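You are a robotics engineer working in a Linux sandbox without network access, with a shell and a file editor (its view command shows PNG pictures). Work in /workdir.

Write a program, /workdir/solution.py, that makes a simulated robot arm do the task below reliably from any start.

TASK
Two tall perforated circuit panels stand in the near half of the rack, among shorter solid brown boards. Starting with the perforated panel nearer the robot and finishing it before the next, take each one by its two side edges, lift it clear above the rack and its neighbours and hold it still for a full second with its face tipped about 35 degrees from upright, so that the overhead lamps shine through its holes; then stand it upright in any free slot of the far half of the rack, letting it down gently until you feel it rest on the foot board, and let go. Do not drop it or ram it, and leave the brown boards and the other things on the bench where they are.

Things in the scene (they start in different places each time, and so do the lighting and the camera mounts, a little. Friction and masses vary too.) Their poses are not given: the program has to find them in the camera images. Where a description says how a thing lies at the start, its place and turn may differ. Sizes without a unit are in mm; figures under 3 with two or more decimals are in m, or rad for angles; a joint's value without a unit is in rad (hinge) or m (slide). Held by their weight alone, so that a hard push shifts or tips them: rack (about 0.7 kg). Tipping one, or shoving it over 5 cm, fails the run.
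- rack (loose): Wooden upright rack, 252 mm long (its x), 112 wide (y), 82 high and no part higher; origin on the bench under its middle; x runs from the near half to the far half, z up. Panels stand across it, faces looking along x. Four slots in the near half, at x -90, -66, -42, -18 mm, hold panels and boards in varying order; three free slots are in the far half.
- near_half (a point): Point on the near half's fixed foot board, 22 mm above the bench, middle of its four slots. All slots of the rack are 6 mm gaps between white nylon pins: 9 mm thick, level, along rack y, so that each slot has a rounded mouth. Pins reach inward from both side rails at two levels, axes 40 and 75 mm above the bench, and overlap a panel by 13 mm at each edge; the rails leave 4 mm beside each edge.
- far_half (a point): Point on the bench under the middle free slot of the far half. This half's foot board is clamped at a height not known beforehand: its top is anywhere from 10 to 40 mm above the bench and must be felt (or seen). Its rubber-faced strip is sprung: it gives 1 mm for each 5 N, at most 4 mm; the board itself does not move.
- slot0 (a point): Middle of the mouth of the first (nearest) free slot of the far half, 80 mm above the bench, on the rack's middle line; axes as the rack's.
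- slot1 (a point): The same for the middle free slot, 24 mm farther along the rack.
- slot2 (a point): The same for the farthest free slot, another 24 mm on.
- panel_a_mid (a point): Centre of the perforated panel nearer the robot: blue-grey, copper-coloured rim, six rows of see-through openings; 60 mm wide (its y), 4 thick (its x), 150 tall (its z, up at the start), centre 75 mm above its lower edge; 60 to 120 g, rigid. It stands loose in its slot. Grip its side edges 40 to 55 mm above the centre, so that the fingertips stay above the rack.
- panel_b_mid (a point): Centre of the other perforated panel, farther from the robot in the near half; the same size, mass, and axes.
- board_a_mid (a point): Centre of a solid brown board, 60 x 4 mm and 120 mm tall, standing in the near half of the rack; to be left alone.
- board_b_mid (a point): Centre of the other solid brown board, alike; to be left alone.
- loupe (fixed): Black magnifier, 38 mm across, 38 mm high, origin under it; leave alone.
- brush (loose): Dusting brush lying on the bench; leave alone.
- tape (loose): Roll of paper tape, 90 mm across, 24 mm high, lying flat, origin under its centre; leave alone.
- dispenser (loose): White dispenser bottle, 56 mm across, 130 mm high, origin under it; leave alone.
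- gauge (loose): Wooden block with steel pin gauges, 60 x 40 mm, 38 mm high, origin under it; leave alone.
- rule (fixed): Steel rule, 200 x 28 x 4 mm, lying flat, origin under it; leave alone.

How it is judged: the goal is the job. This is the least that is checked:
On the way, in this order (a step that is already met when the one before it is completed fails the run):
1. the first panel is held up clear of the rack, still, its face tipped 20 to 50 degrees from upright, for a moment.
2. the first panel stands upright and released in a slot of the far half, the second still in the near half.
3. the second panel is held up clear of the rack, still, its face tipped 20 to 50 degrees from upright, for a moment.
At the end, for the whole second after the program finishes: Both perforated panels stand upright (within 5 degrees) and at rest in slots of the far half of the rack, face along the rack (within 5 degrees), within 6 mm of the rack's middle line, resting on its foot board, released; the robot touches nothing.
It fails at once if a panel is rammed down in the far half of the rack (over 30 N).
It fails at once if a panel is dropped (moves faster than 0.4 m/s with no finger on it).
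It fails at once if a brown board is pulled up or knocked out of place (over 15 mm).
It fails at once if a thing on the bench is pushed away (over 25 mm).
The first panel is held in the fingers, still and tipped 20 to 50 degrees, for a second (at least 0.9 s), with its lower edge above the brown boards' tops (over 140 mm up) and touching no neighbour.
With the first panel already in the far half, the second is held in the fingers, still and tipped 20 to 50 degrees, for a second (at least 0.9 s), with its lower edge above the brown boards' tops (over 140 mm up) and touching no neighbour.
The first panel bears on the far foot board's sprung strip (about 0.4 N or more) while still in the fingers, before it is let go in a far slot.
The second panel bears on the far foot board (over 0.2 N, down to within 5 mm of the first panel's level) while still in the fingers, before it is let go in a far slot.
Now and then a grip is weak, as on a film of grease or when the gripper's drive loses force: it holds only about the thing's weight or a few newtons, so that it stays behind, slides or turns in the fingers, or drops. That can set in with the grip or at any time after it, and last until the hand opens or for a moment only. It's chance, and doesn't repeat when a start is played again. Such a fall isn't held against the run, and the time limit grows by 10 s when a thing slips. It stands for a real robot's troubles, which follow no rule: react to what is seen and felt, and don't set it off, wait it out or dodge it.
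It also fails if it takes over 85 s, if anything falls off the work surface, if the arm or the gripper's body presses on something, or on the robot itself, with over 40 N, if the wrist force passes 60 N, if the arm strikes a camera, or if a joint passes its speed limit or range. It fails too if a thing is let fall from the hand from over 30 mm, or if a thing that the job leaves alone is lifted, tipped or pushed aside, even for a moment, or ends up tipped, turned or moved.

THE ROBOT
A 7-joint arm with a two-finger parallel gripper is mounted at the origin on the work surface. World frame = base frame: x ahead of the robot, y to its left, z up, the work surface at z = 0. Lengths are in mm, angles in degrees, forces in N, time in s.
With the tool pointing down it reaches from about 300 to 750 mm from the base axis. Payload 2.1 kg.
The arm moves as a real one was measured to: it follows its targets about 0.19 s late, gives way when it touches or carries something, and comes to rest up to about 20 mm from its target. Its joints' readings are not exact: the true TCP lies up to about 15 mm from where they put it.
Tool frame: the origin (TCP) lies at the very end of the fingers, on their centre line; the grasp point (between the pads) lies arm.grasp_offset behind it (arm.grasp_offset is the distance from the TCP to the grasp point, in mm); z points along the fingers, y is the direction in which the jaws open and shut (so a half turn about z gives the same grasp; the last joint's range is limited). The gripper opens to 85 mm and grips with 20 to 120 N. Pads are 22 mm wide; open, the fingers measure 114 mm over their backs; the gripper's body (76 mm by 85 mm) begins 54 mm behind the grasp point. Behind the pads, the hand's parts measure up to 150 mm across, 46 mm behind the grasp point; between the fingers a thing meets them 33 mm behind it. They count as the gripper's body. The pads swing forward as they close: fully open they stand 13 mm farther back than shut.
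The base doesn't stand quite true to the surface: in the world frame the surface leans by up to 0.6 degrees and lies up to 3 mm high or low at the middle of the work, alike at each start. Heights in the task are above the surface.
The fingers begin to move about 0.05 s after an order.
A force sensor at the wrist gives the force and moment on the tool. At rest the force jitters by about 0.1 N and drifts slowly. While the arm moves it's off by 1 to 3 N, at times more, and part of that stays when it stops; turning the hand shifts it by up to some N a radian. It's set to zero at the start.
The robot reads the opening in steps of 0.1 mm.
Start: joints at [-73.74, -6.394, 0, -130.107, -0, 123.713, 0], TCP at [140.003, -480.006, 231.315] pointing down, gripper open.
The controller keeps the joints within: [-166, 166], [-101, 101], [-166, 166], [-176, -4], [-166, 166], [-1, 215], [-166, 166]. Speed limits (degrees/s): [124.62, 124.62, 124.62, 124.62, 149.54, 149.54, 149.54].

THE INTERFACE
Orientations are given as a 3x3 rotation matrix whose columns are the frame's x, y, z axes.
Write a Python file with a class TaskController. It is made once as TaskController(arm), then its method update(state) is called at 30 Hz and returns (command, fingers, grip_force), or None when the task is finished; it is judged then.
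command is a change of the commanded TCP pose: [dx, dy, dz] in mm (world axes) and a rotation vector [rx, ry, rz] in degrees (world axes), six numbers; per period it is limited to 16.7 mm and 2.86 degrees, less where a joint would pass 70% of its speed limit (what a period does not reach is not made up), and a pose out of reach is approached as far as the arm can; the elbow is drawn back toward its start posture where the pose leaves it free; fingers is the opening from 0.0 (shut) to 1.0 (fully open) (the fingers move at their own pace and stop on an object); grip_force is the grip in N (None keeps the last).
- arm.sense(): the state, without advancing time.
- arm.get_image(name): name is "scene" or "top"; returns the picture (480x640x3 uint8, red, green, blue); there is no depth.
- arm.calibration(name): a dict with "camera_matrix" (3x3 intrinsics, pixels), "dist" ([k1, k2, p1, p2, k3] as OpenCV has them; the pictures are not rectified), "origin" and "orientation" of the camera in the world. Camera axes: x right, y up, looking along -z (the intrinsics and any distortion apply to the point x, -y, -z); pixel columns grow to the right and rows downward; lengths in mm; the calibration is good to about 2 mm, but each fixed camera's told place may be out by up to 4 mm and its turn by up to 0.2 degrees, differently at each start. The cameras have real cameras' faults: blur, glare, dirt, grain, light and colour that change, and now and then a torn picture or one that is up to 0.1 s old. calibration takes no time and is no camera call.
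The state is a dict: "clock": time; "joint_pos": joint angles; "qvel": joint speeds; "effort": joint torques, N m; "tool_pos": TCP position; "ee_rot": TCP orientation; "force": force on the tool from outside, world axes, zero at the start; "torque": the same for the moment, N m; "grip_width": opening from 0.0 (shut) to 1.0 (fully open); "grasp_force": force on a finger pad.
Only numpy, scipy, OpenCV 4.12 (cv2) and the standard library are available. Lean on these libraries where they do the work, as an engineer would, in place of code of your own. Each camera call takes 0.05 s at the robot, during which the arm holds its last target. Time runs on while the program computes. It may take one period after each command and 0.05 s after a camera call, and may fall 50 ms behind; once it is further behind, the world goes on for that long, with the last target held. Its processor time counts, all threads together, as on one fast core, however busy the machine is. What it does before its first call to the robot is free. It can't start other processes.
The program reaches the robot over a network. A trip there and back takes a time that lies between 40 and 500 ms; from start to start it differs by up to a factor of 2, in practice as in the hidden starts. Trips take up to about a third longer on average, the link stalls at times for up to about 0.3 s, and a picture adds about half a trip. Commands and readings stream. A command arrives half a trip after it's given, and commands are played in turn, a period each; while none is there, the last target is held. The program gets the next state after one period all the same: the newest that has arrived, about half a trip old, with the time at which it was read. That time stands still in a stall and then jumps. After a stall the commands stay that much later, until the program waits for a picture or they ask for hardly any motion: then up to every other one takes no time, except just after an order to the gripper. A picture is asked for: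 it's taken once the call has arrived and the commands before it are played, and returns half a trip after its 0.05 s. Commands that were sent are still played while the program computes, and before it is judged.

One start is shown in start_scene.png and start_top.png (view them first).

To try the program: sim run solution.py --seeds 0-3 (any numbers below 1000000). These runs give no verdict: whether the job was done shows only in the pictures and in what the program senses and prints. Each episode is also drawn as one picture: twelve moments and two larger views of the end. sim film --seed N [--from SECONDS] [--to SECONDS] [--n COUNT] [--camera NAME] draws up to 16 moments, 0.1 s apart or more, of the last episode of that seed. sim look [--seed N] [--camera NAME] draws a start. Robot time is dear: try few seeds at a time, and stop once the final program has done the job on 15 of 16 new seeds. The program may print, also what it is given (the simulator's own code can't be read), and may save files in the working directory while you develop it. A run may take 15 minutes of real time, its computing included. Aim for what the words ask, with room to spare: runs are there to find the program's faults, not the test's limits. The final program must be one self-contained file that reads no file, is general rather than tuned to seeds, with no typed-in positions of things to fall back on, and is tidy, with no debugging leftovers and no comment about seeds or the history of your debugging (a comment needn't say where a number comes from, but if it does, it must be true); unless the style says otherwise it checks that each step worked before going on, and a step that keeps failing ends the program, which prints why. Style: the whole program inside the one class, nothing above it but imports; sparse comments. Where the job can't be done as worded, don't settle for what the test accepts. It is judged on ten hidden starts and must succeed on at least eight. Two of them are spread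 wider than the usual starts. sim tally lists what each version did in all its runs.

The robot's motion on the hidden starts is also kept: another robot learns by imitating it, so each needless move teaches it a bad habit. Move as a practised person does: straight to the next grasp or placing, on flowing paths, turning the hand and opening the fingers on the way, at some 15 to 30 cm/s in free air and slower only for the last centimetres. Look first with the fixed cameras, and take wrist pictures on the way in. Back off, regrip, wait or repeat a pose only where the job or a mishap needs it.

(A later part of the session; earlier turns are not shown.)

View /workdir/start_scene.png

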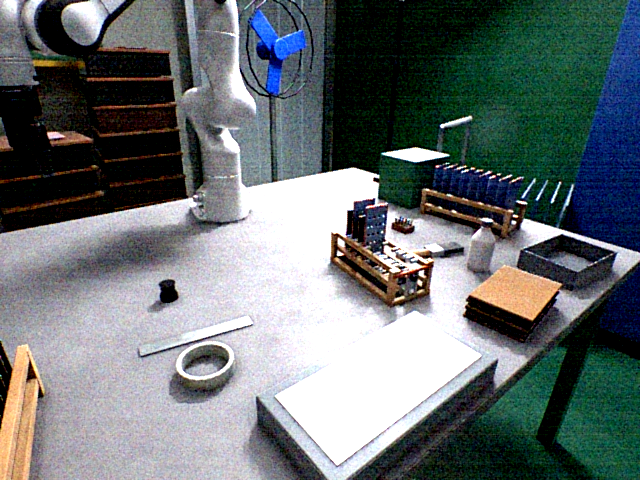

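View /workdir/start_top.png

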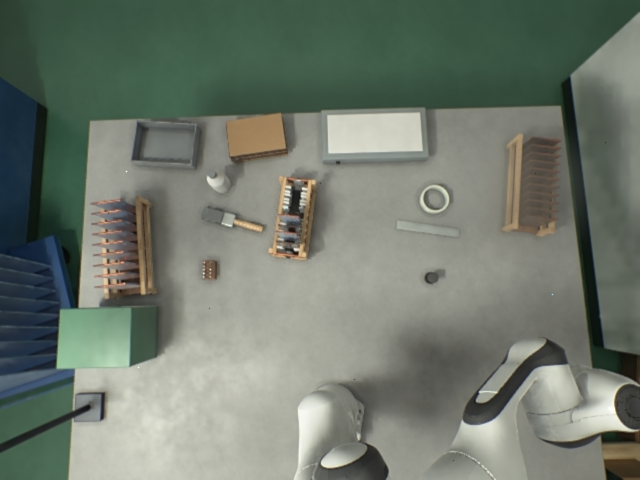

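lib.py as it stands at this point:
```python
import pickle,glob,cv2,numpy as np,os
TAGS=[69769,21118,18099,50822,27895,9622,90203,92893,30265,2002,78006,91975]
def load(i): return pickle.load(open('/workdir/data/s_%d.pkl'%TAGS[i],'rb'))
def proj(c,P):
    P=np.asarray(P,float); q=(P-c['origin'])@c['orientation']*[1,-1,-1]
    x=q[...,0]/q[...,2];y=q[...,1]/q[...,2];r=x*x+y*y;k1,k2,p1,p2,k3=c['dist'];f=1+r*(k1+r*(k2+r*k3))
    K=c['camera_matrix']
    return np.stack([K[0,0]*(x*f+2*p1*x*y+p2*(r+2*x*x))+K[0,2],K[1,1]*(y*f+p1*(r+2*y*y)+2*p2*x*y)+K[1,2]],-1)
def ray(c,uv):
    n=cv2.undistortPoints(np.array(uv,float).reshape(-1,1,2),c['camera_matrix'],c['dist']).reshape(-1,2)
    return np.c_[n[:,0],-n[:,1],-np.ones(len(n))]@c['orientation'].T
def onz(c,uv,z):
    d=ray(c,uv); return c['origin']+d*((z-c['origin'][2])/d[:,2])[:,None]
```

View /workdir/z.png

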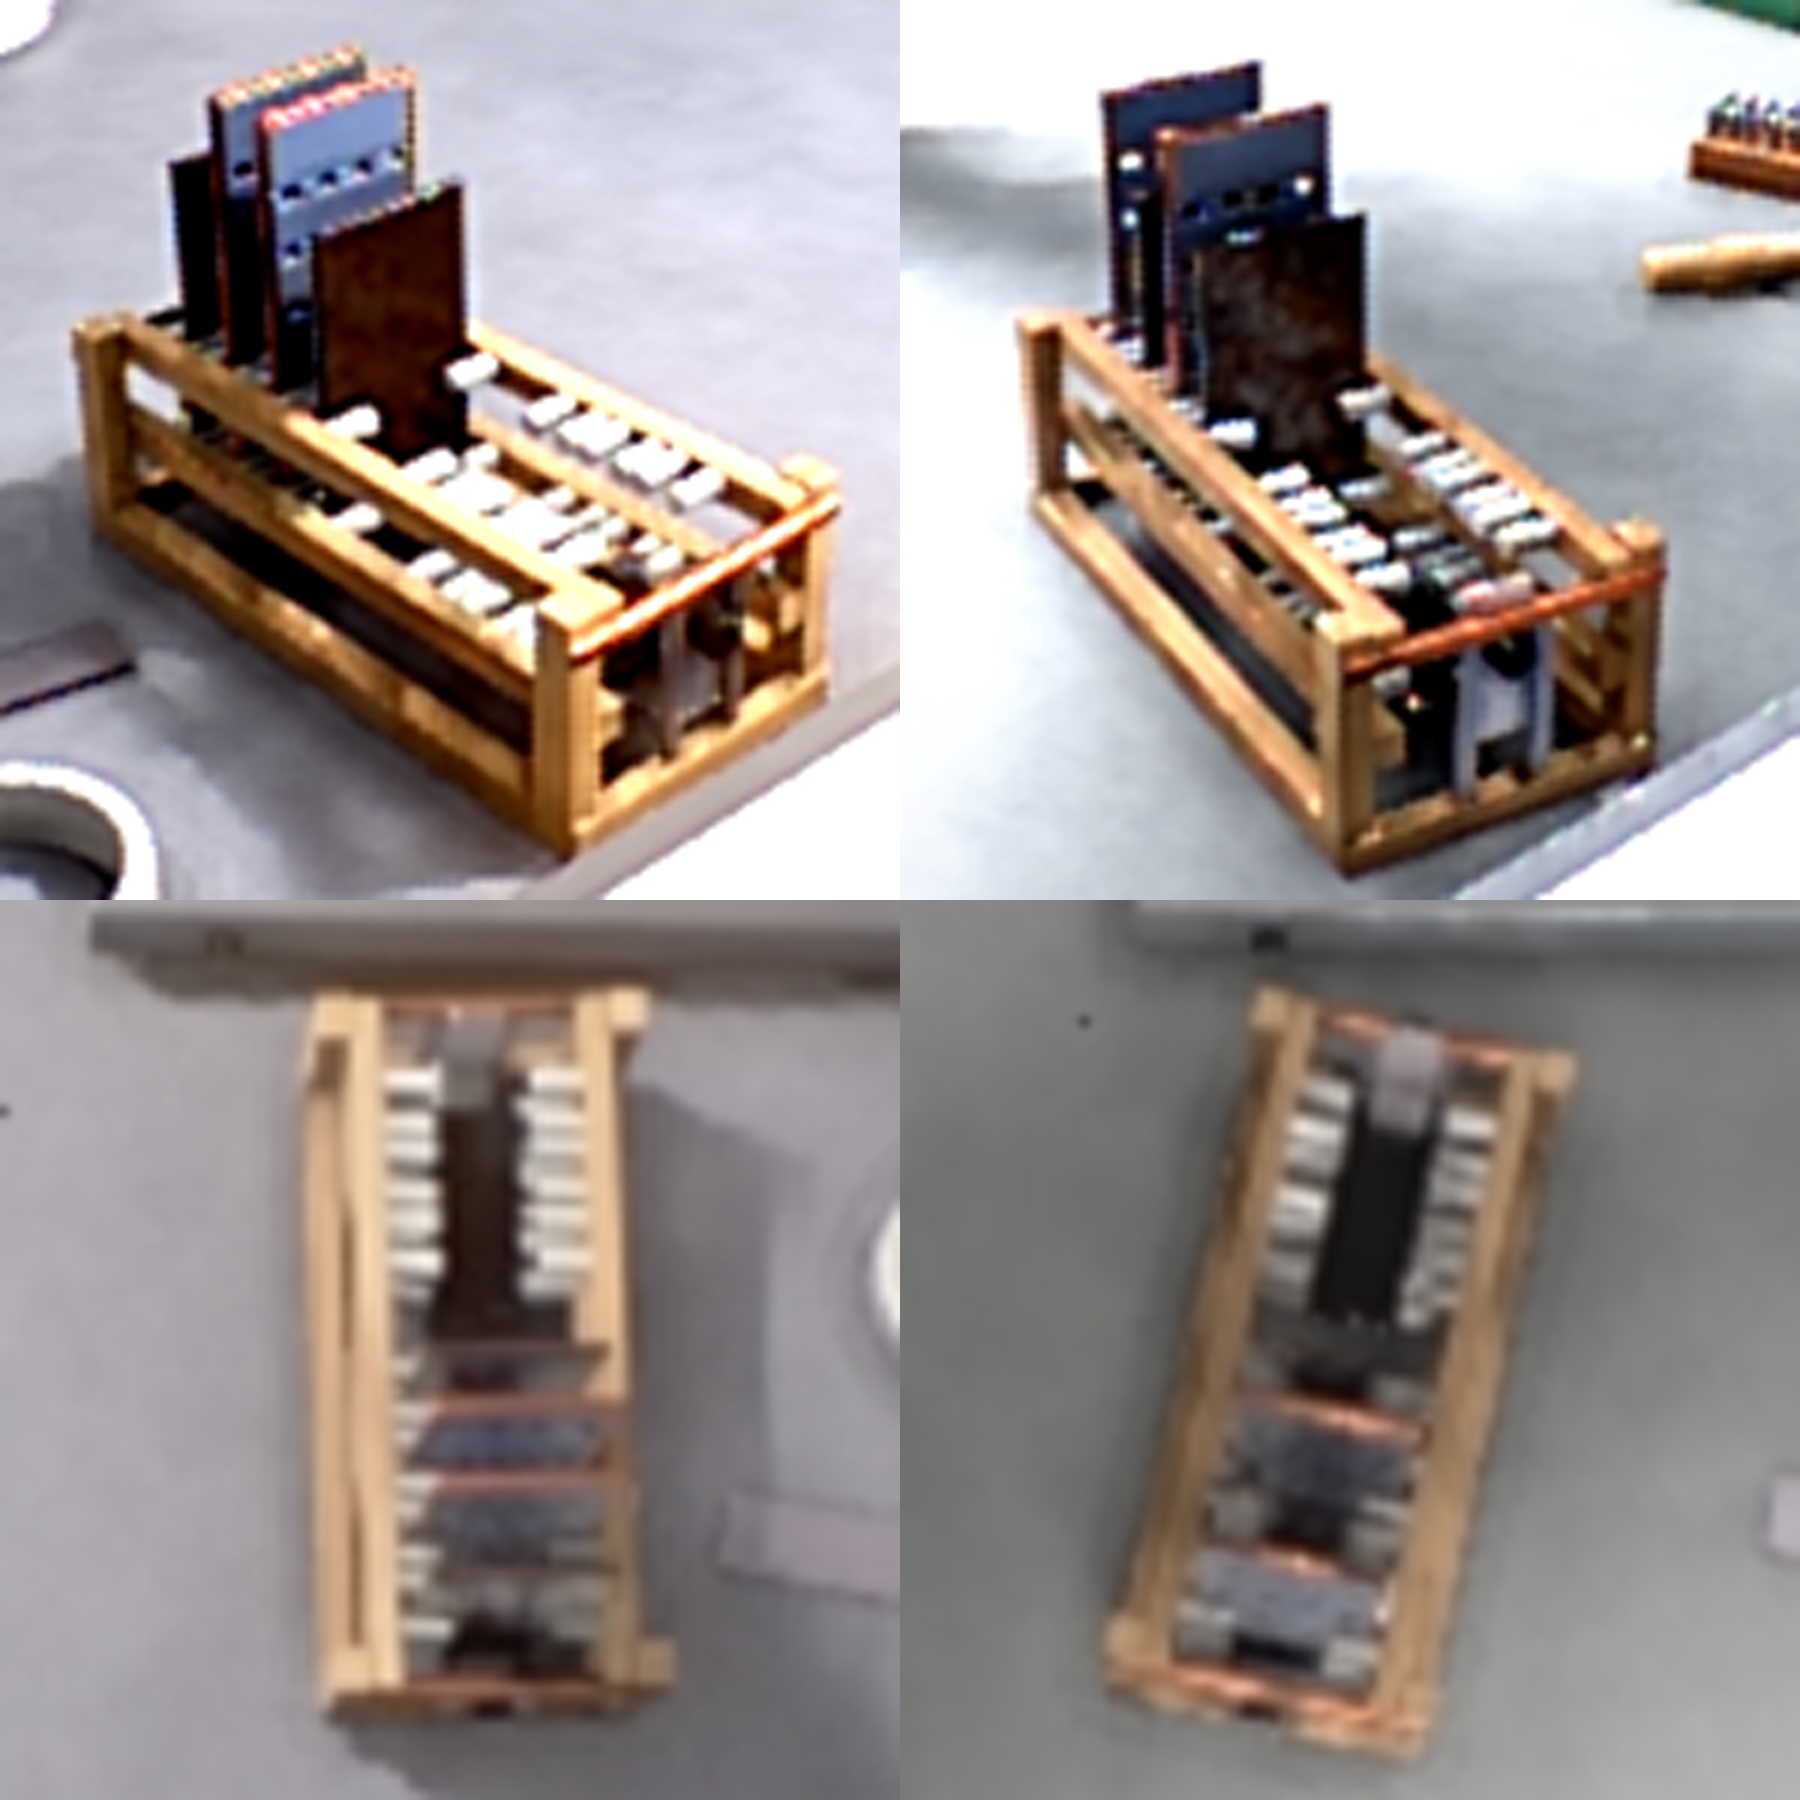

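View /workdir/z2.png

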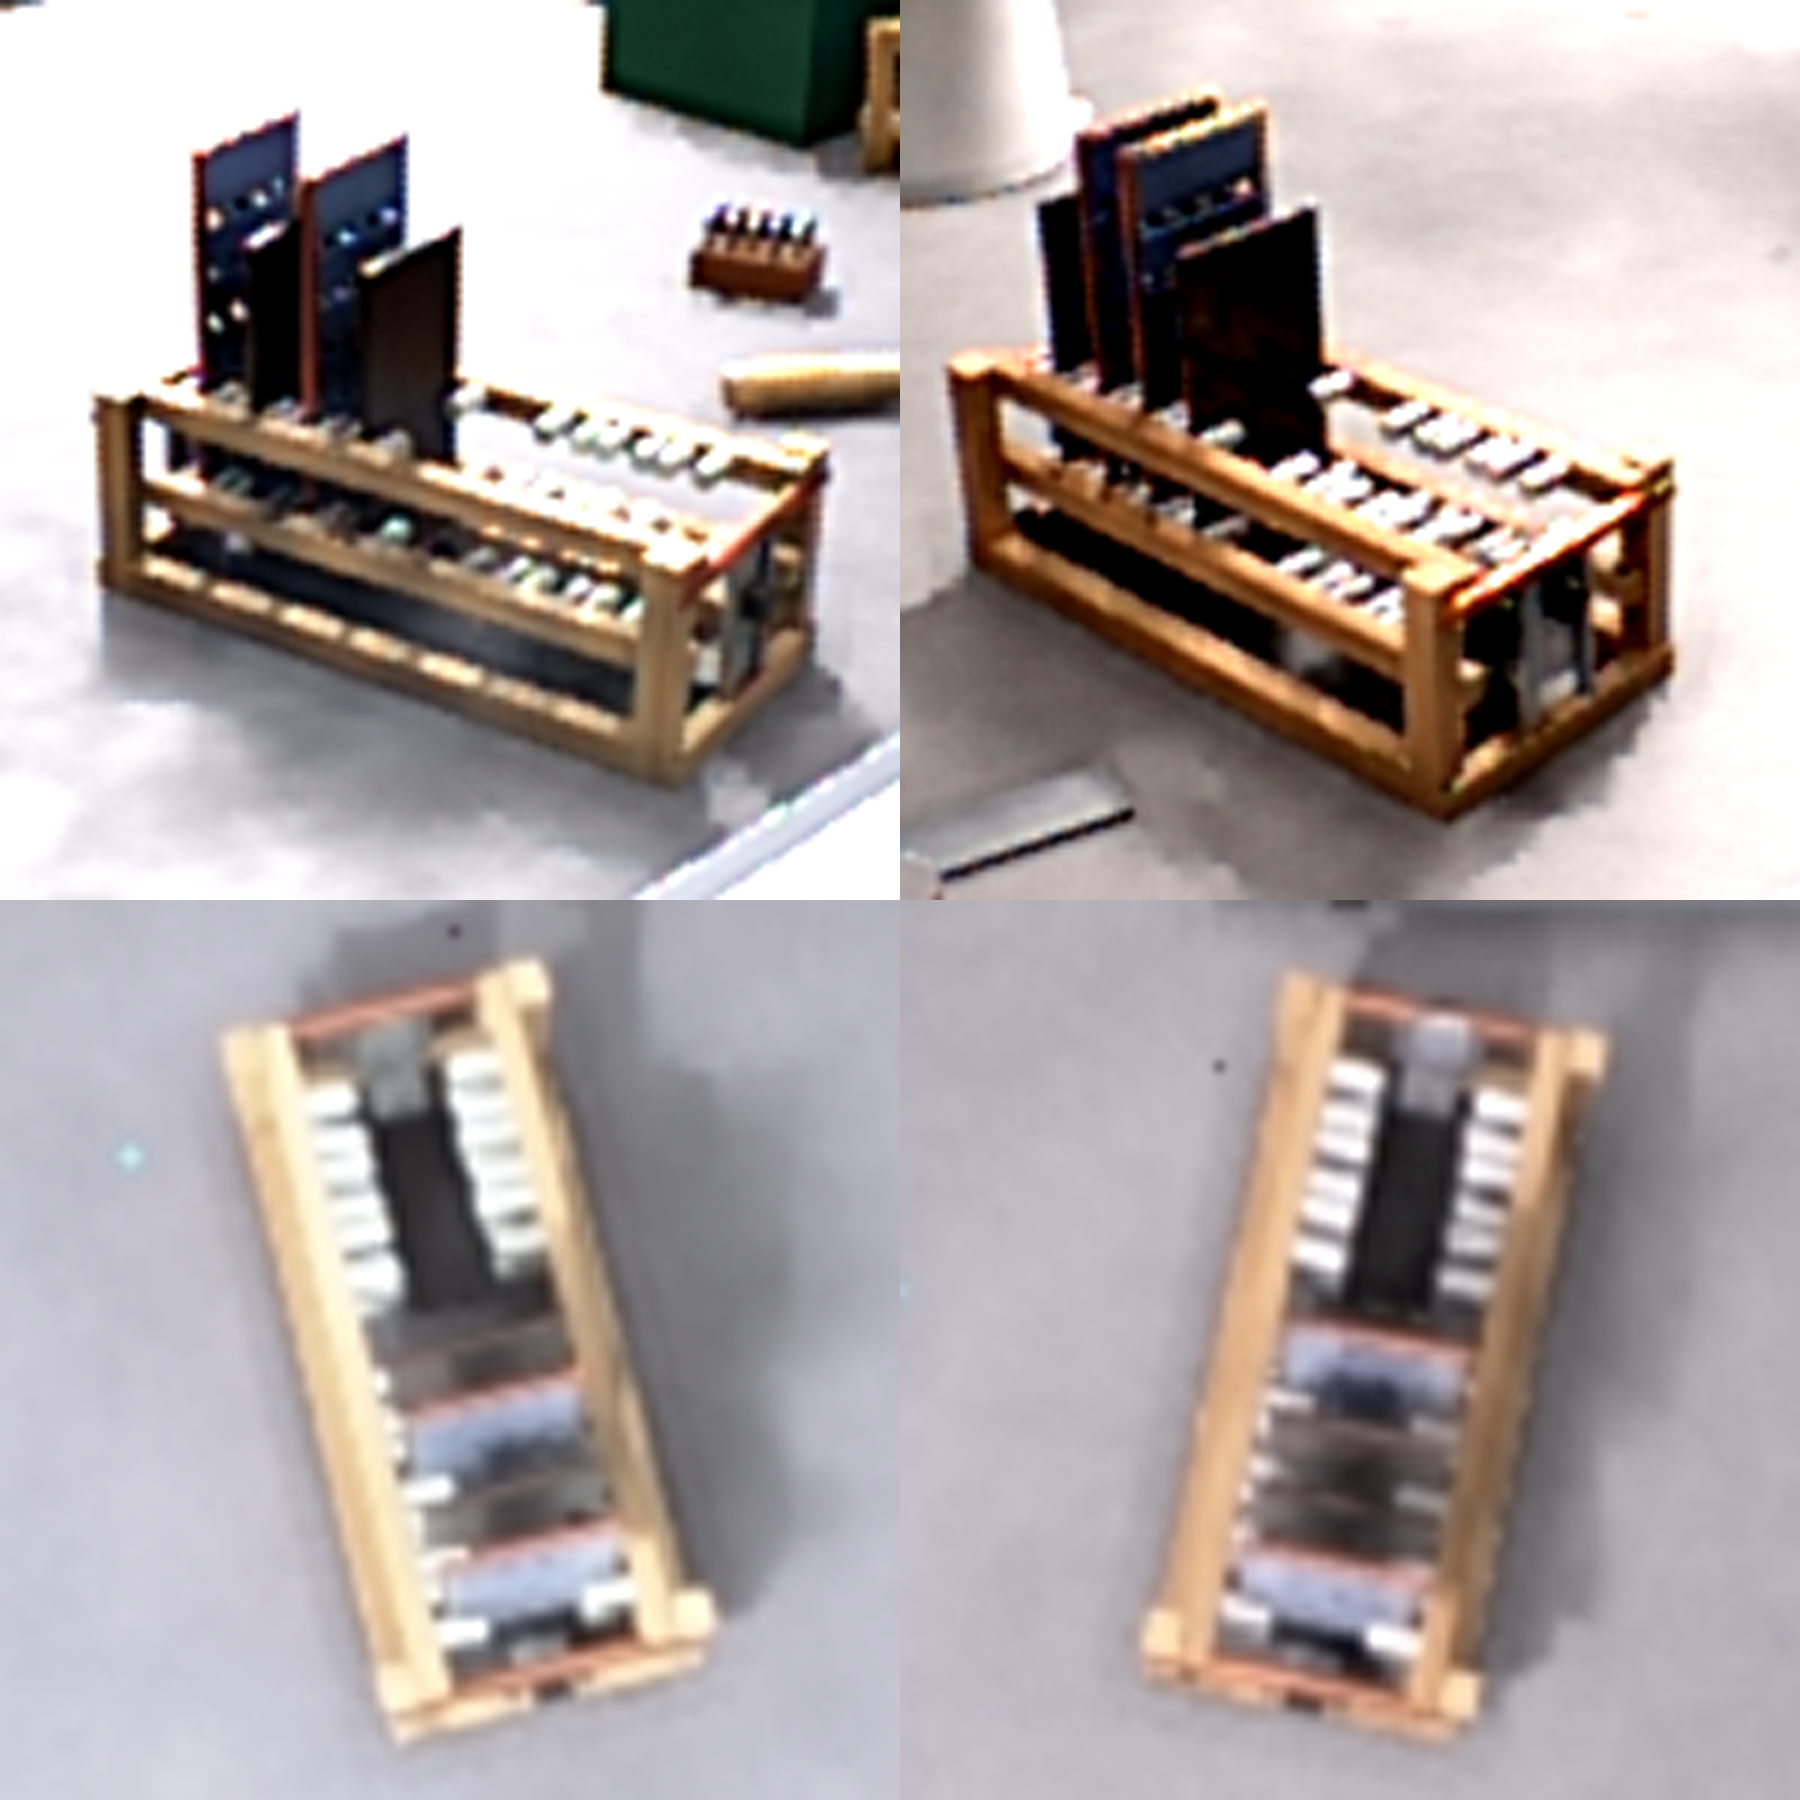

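```bash
cd /workdir; cat > vis.py <<'E'
from lib import *
import itertools,time
from scipy.spatial.transform import Rotation as Rot
cv2.setNumThreads(1)
def Rz(a): return Rot.from_euler('z',a,degrees=True).as_matrix()
def prep(c):
    u,v=np.meshgrid(np.arange(640.),np.arange(480.))
    c['rays']=ray(c,np.stack([u,v],-1)).reshape(480,640,3).astype(np.float32); return c
G=dict(px0=112,px1=126,py0=44,py1=56,pz=82,ry0=34,ry1=44,rx=126,rz0=69,rz1=81,mz0=34,mz1=46,by0=44,by1=56,bz=12,ex0=114,ex1=126,ez=10,cx=123,cz=76,cr=2.5,far=42,pr=4.0,piny=17,foot=25,fy=30,clx0=104,clx1=120,cly=11,clz=70)
NEAR=[-90,-66,-42,-18]
def rack(g,order):
    B=[]
    def add(m,x0,x1,y0,y1,z0,z1): B.append((m,min(x0,x1),min(y0,y1),z0,max(x0,x1),max(y0,y1),z1))
    for s in(1,-1):
        for t in(1,-1): add(0,t*g['px0'],t*g['px1'],s*g['py0'],s*g['py1'],0,g['pz'])
        add(0,-g['rx'],g['rx'],s*g['ry0'],s*g['ry1'],g['rz0'],g['rz1'])
        add(1,-g['rx'],g['rx'],s*g['ry0'],s*g['ry1'],g['mz0'],g['mz1'])
        add(2,-g['px0'],g['px0'],s*g['by0'],s*g['by1'],0,g['bz'])
        add(2,s*g['ex0'],s*g['ex1'],-g['py0'],g['py0'],0,g['ez'])
        add(3,s*g['cx']-g['cr'],s*g['cx']+g['cr'],-g['py0'],g['py0'],g['cz']-g['cr'],g['cz']+g['cr'])
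        for x in NEAR+[g['far']+24*i for i in range(3)]:
            for d in(-7.5,7.5):
                for z in(40,75): add((4 if x>0 else 5)+(0 if z>50 else 7),x+d-g['pr'],x+d+g['pr'],s*g['piny'],s*34,z-g['pr'],z+g['pr'])
    add(6,-110,0,-g['fy'],g['fy'],10,22); add(6,0,110,-g['fy'],g['fy'],5,g['foot'])
    add(7,g['clx0'],g['clx1'],-g['cly'],g['cly'],10,g['clz'])
    for i,x in enumerate(NEAR):
        if i in order:
            add(8,x-2,x+2,-28.5,28.5,22,170.5); add(9,x-2,x+2,-30,30,170,172); add(9,x-2,x+2,-30,-28.5,22,170);add(9,x-2,x+2,28.5,30,22,170)
        else: add(10,x-2,x+2,-30,30,22,142)
    return np.array(B,float)
CORN=np.array(list(itertools.product((0,1),repeat=3)))
def corners(B,R,t): return (B[:,None,1:4]+CORN*(B[:,None,4:7]-B[:,None,1:4]))@R.T+t
def roi_of(c,bodies,m=6):
    uv=np.vstack([proj(c,corners(*b)).reshape(-1,2) for b in bodies])
    lo=np.maximum(np.floor(uv.min(0))-m,0).astype(int); hi=np.minimum(np.ceil(uv.max(0))+m,(640,480)).astype(int)
    return lo[0],lo[1],hi[0],hi[1]
def render(c,bodies,roi,ss=2):
    x0,y0,x1,y1=roi
    rays=cv2.resize(c['rays'][y0:y1,x0:x1],None,fx=ss,fy=ss,interpolation=cv2.INTER_LINEAR)
    H,W=rays.shape[:2]; depth=np.full((H,W),1e5,np.float32); lab=np.zeros((H,W),np.int32)
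    for B,R,t in bodies:
        inv=1/(np.moveaxis(rays@R.astype(np.float32),2,0).copy()+1e-9); o=(c['origin']-t)@R
        uv=(proj(c,corners(B,R,t))-(x0,y0)+.5)*ss
        lo=np.clip(uv.min(1)-1,0,(W,H)).astype(int); hi=np.clip(uv.max(1)+2,0,(W,H)).astype(int)
        A=(B[:,1:4]-o).astype(np.float32)[:,:,None,None];Z=(B[:,4:7]-o).astype(np.float32)[:,:,None,None]
        for m,a,z,l,h in zip(B[:,0].astype(int),A,Z,lo,hi):
            w=np.s_[l[1]:h[1],l[0]:h[0]]; iv=inv[:,w[0],w[1]]
            ta=a*iv;tb=z*iv; tn=np.minimum(ta,tb); n=tn.max(0)
            hit=(n<np.maximum(ta,tb).min(0))&(n<depth[w])
            depth[w][hit]=n[hit]; lab[w][hit]=1+3*m+tn[:,hit].argmax(0)
    return lab,depth
def synth(c,img,bodies,roi,ss=2,sig=0.7,plate=None):
    x0,y0,x1,y1=roi; I=img[y0:y1,x0:x1].astype(np.float32); h,w=I.shape[:2]
    lab,depth=render(c,bodies,roi,ss)
    ids,ix=np.unique(lab,return_inverse=True) if False else (None,None)
    cnt=np.bincount(lab.ravel()); ids=np.flatnonzero(cnt); lut=np.cumsum(cnt>0)-1
    pix=(np.arange(h*ss)[:,None]//ss*w+np.arange(w*ss)//ss)
    cov=(np.bincount((pix*len(ids)+lut[lab]).ravel(),minlength=h*w*len(ids)).reshape(h,w,-1)/ss**2).astype(np.float32)
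    cov=cv2.GaussianBlur(cov,(0,0),sig)
    a=cov[...,0]; pure=(a>.97).astype(np.float32)
    if plate is None:
        num=cv2.GaussianBlur(I*pure[...,None],(0,0),2)+1e-2*cv2.blur(I*pure[...,None],(31,31));den=cv2.GaussianBlur(pure,(0,0),2)+1e-2*cv2.blur(pure,(31,31))
        bg=num/(den[...,None]+1e-9)
    else: bg=plate[y0:y1,x0:x1]
    m=a<.995
    X=cov[m][:,1:]; Y=(I-a[...,None]*bg)[m]
    col=np.linalg.solve(X.T@X+.05*np.eye(X.shape[1]),X.T@Y+.05*I[m].mean(0)).astype(np.float32)
    S=cov[...,1:]@col+a[...,None]*bg
    d=cv2.erode(depth,np.ones((3*ss+1,3*ss+1),np.uint8))[::ss,::ss]
    return I,S,m&(d<1e4),d
def terms(c,img,bodies,roi,centre,ss=2,sig=.7,plate=None):
    I,S,m,d=synth(c,img,bodies,roi,ss,sig,plate)
    x0,y0,x1,y1=roi
    gy,gx=np.gradient(S,axis=(0,1)); r=(I-S)[m]
    P=c['origin']+c['rays'][y0:y1,x0:x1][m]*d[m][:,None]
    q=(P-c['origin'])@c['orientation']; O=c['orientation'];f=c['camera_matrix'][0,0]
    z=-q[:,2:3]
    du=f/z*(O[:,0]+q[:,0:1]/z*O[:,2]); dv=-f/z*(O[:,1]+q[:,1:2]/z*O[:,2])
    g=-(gx[m][:,:,None]*du[:,None]+gy[m][:,:,None]*dv[:,None])
    J=np.concatenate([g,np.cross((P-centre)[:,None],g)*np.pi/180],2)
    e=(r**2).sum(1); s=np.median(e)*2+30; w=1/(s+e)
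    J=J.reshape(-1,6);w3=np.repeat(w,3)
    return (J.T*w3)@J,(J.T*w3)@r.ravel(),I,S,m
def coarse(c,img):
    xs=np.arange(250,950,4.);ys=np.arange(-450,450,4.)
    P=np.stack(np.meshgrid(xs,ys,[70.],indexing='ij'),-1)[:,:,0]; uv=proj(c,P).astype(np.float32)
    v=cv2.remap(img,uv[...,0],uv[...,1],cv2.INTER_LINEAR).astype(np.float32)
    v/=np.median(v.reshape(-1,3),0)
    wood=np.clip((v[...,0]-v[...,2])/(v.sum(2)/3+.3),0,.3)
    a=np.arange(-40,41)*4.; X,Y=np.meshgrid(a,a,indexing='ij'); best=(-1,)
    for yaw in range(-45,46,3):
        cs,sn=np.cos(np.radians(yaw)),np.sin(np.radians(yaw)); x=abs(cs*X+sn*Y);y=abs(-sn*X+cs*Y)
        T=((x<126)&(y<54)&((y>34)|(x>118))).astype(np.float32)
        s=cv2.matchTemplate(wood,T,cv2.TM_CCOEFF_NORMED); i,j=np.unravel_index(s.argmax(),s.shape)
        best=max(best,(s[i,j],xs[i+40],ys[j+40],yaw))
    return best
def fit(c,img,B,t,R,prior,sigs=(1.5,1.2,1,.8,.7,.7),ss=2):
    t0=t.copy();R0=R.copy(); roi=roi_of(c,[(B,R,t)],8);W=np.diag(1/np.array(prior,float)**2)
    for sg in sigs:
        H,b,I,S,m=terms(c,img,[(B,R,t)],roi,t,ss,sg)
        e=np.r_[t-t0,Rot.from_matrix(R@R0.T).as_rotvec(degrees=True)]
        d=np.linalg.solve(H+W,b-W@e); t=t+d[:3]; R=Rot.from_rotvec(d[3:],degrees=True).as_matrix()@R
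    return t,R,I,S,m,d
E
cat > t1.py <<'E'
from vis import *
rows=[];out={}
for i in range(12):
    d=load(i);C={n:prep(d['cal'][n]) for n in d['cal']}
    im={n:np.mean(d['ims'][n],0).astype(np.float32) for n in C}
    t0=time.time();b=coarse(C['top'],d['ims']['top'][0]);t1=time.time()
    t=np.array([b[1],b[2],0]);R=Rz(b[3])
    t,R,*_=fit(C['top'],im['top'],rack(G,(0,2)),t,R,[10,10,.01,.01,.01,5])
    t2,R2,*_=fit(C['scene'],im['scene'],rack(G,(0,2)),t,R,[10,10,.01,.01,.01,5])
    roi=roi_of(C['scene'],[(rack(G,(0,1,2,3)),R2,t2)])
    sc={}
    for o in itertools.combinations(range(4),2):
        I,S,m,_=synth(C['scene'],im['scene'],[(rack(G,o),R2,t2)],roi); sc[o]=round(float(((I-S)**2).mean()))
    o=min(sc,key=sc.get)
    t,R,I1,S1,_,d1=fit(C['top'],im['top'],rack(G,o),t,R,[10,10,.01,.01,.01,5])
    t2,R2,I2,S2,_,d2=fit(C['scene'],im['scene'],rack(G,o),t2,R2,[10,10,.01,.01,.01,5])
    yaw=lambda R:np.degrees(np.arctan2(R[1,0],R[0,0]))
    print(i,np.round(b,2),t.round(1),yaw(R).round(2),(t2-t).round(1),(yaw(R2)-yaw(R)).round(2),o,list(sc.values()),round(t1-t0,2),round(time.time()-t1,2))
    out[i]=dict(o=o,top=(t,R),scene=(t2,R2))
    if i in(1,3,4): rows.append(np.hstack([cv2.resize(np.clip(x,0,255).astype(np.uint8),(w,600),interpolation=cv2.INTER_CUBIC) for x,w in((I1,330),(S1,330),(I2,620),(S2,620))]))
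cv2.imwrite('z.png',np.vstack(rows)[:,:,::-1]);pickle.dump(out,open('fits.pkl','wb'))
E
OMP_NUM_THREADS=1 python3 t1.py
```

View /workdir/z.png

```text
0 [  0.82 602.   -94.   -15.  ] [603.3 -94.8  -0. ] -13.77 [-4.2 -2.5 -0. ] -1.4 (1, 3) [1237, 1297, 1180, 1087, 982, 1055] 0.01 0.24
1 [  0.79 562.    10.    12.  ] [562.4  10.9  -0. ] 12.8 [ 5.3 -5.3 -0. ] 1.16 (0, 2) [1959, 1868, 2040, 1917, 2117, 2044] 0.01 0.21
2 [  0.83 594.    30.   -12.  ] [596.3  33.   -0. ] -11.6 [-4.5 -3.7 -0. ] -1.46 (1, 3) [930, 1015, 959, 899, 839, 873] 0.01 0.22
3 [   0.69  610.   -130.      3.  ] [ 608.3 -132.6   -0. ] 2.08 [-0.4  0.1 -0. ] -1.17 (1, 2) [1298, 1255, 1482, 1168, 1376, 1330] 0.01 0.26
4 [  0.82 590.   -66.   -12.  ] [590.9 -66.   -0. ] -12.19 [ 0.7  2.4 -0. ] -1.1 (0, 2) [960, 882, 1080, 970, 1164, 1077] 0.01 0.22
5 [  0.82 546.   -10.    -6.  ] [548.9  -8.2  -0. ] -6.47 [ 0.3 -4.6 -0. ] -1.23 (2, 3) [1157, 1237, 1206, 1121, 1087, 1085] 0.01 0.22
6 [  0.79 514.    26.    -3.  ] [515.3  28.2   0. ] -3.3 [ 3.  -2.3 -0. ] -1.92 (1, 3) [1099, 1265, 1208, 1011, 930, 986] 0.01 0.21
7 [  0.67 582.   174.    -6.  ] [581.1 176.1  -0. ] -7.15 [ 5.8 -2.6 -0. ] -1.81 (0, 3) [1254, 1294, 1122, 1269, 1263, 1236] 0.01 0.2
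8 [  0.73 594.   162.     9.  ] [593.4 163.2  -0. ] 7.99 [ 2.   2.4 -0. ] -1.15 (2, 3) [2083, 2088, 2068, 1997, 1973, 1965] 0.01 0.21
9 [   0.71  514.   -110.      9.  ] [ 514.8 -114.1   -0. ] 7.8 [-6.6 -2.2 -0. ] -1.3 (1, 2) [1479, 1460, 1692, 1175, 1426, 1397] 0.01 0.23
10 [  0.82 586.   -54.    -9.  ] [586.1 -52.2  -0. ] -9.96 [ 2.1  1.4 -0. ] -1.5 (0, 3) [1341, 1384, 1224, 1422, 1366, 1277] 0.01 0.24
11 [  0.7 546.   94.  -15. ] [543.9  97.9  -0. ] -13.3 [ 4.9 -6.8 -0. ] -2.1 (0, 2) [658, 609, 747, 668, 796, 736] 0.01 0.21
```

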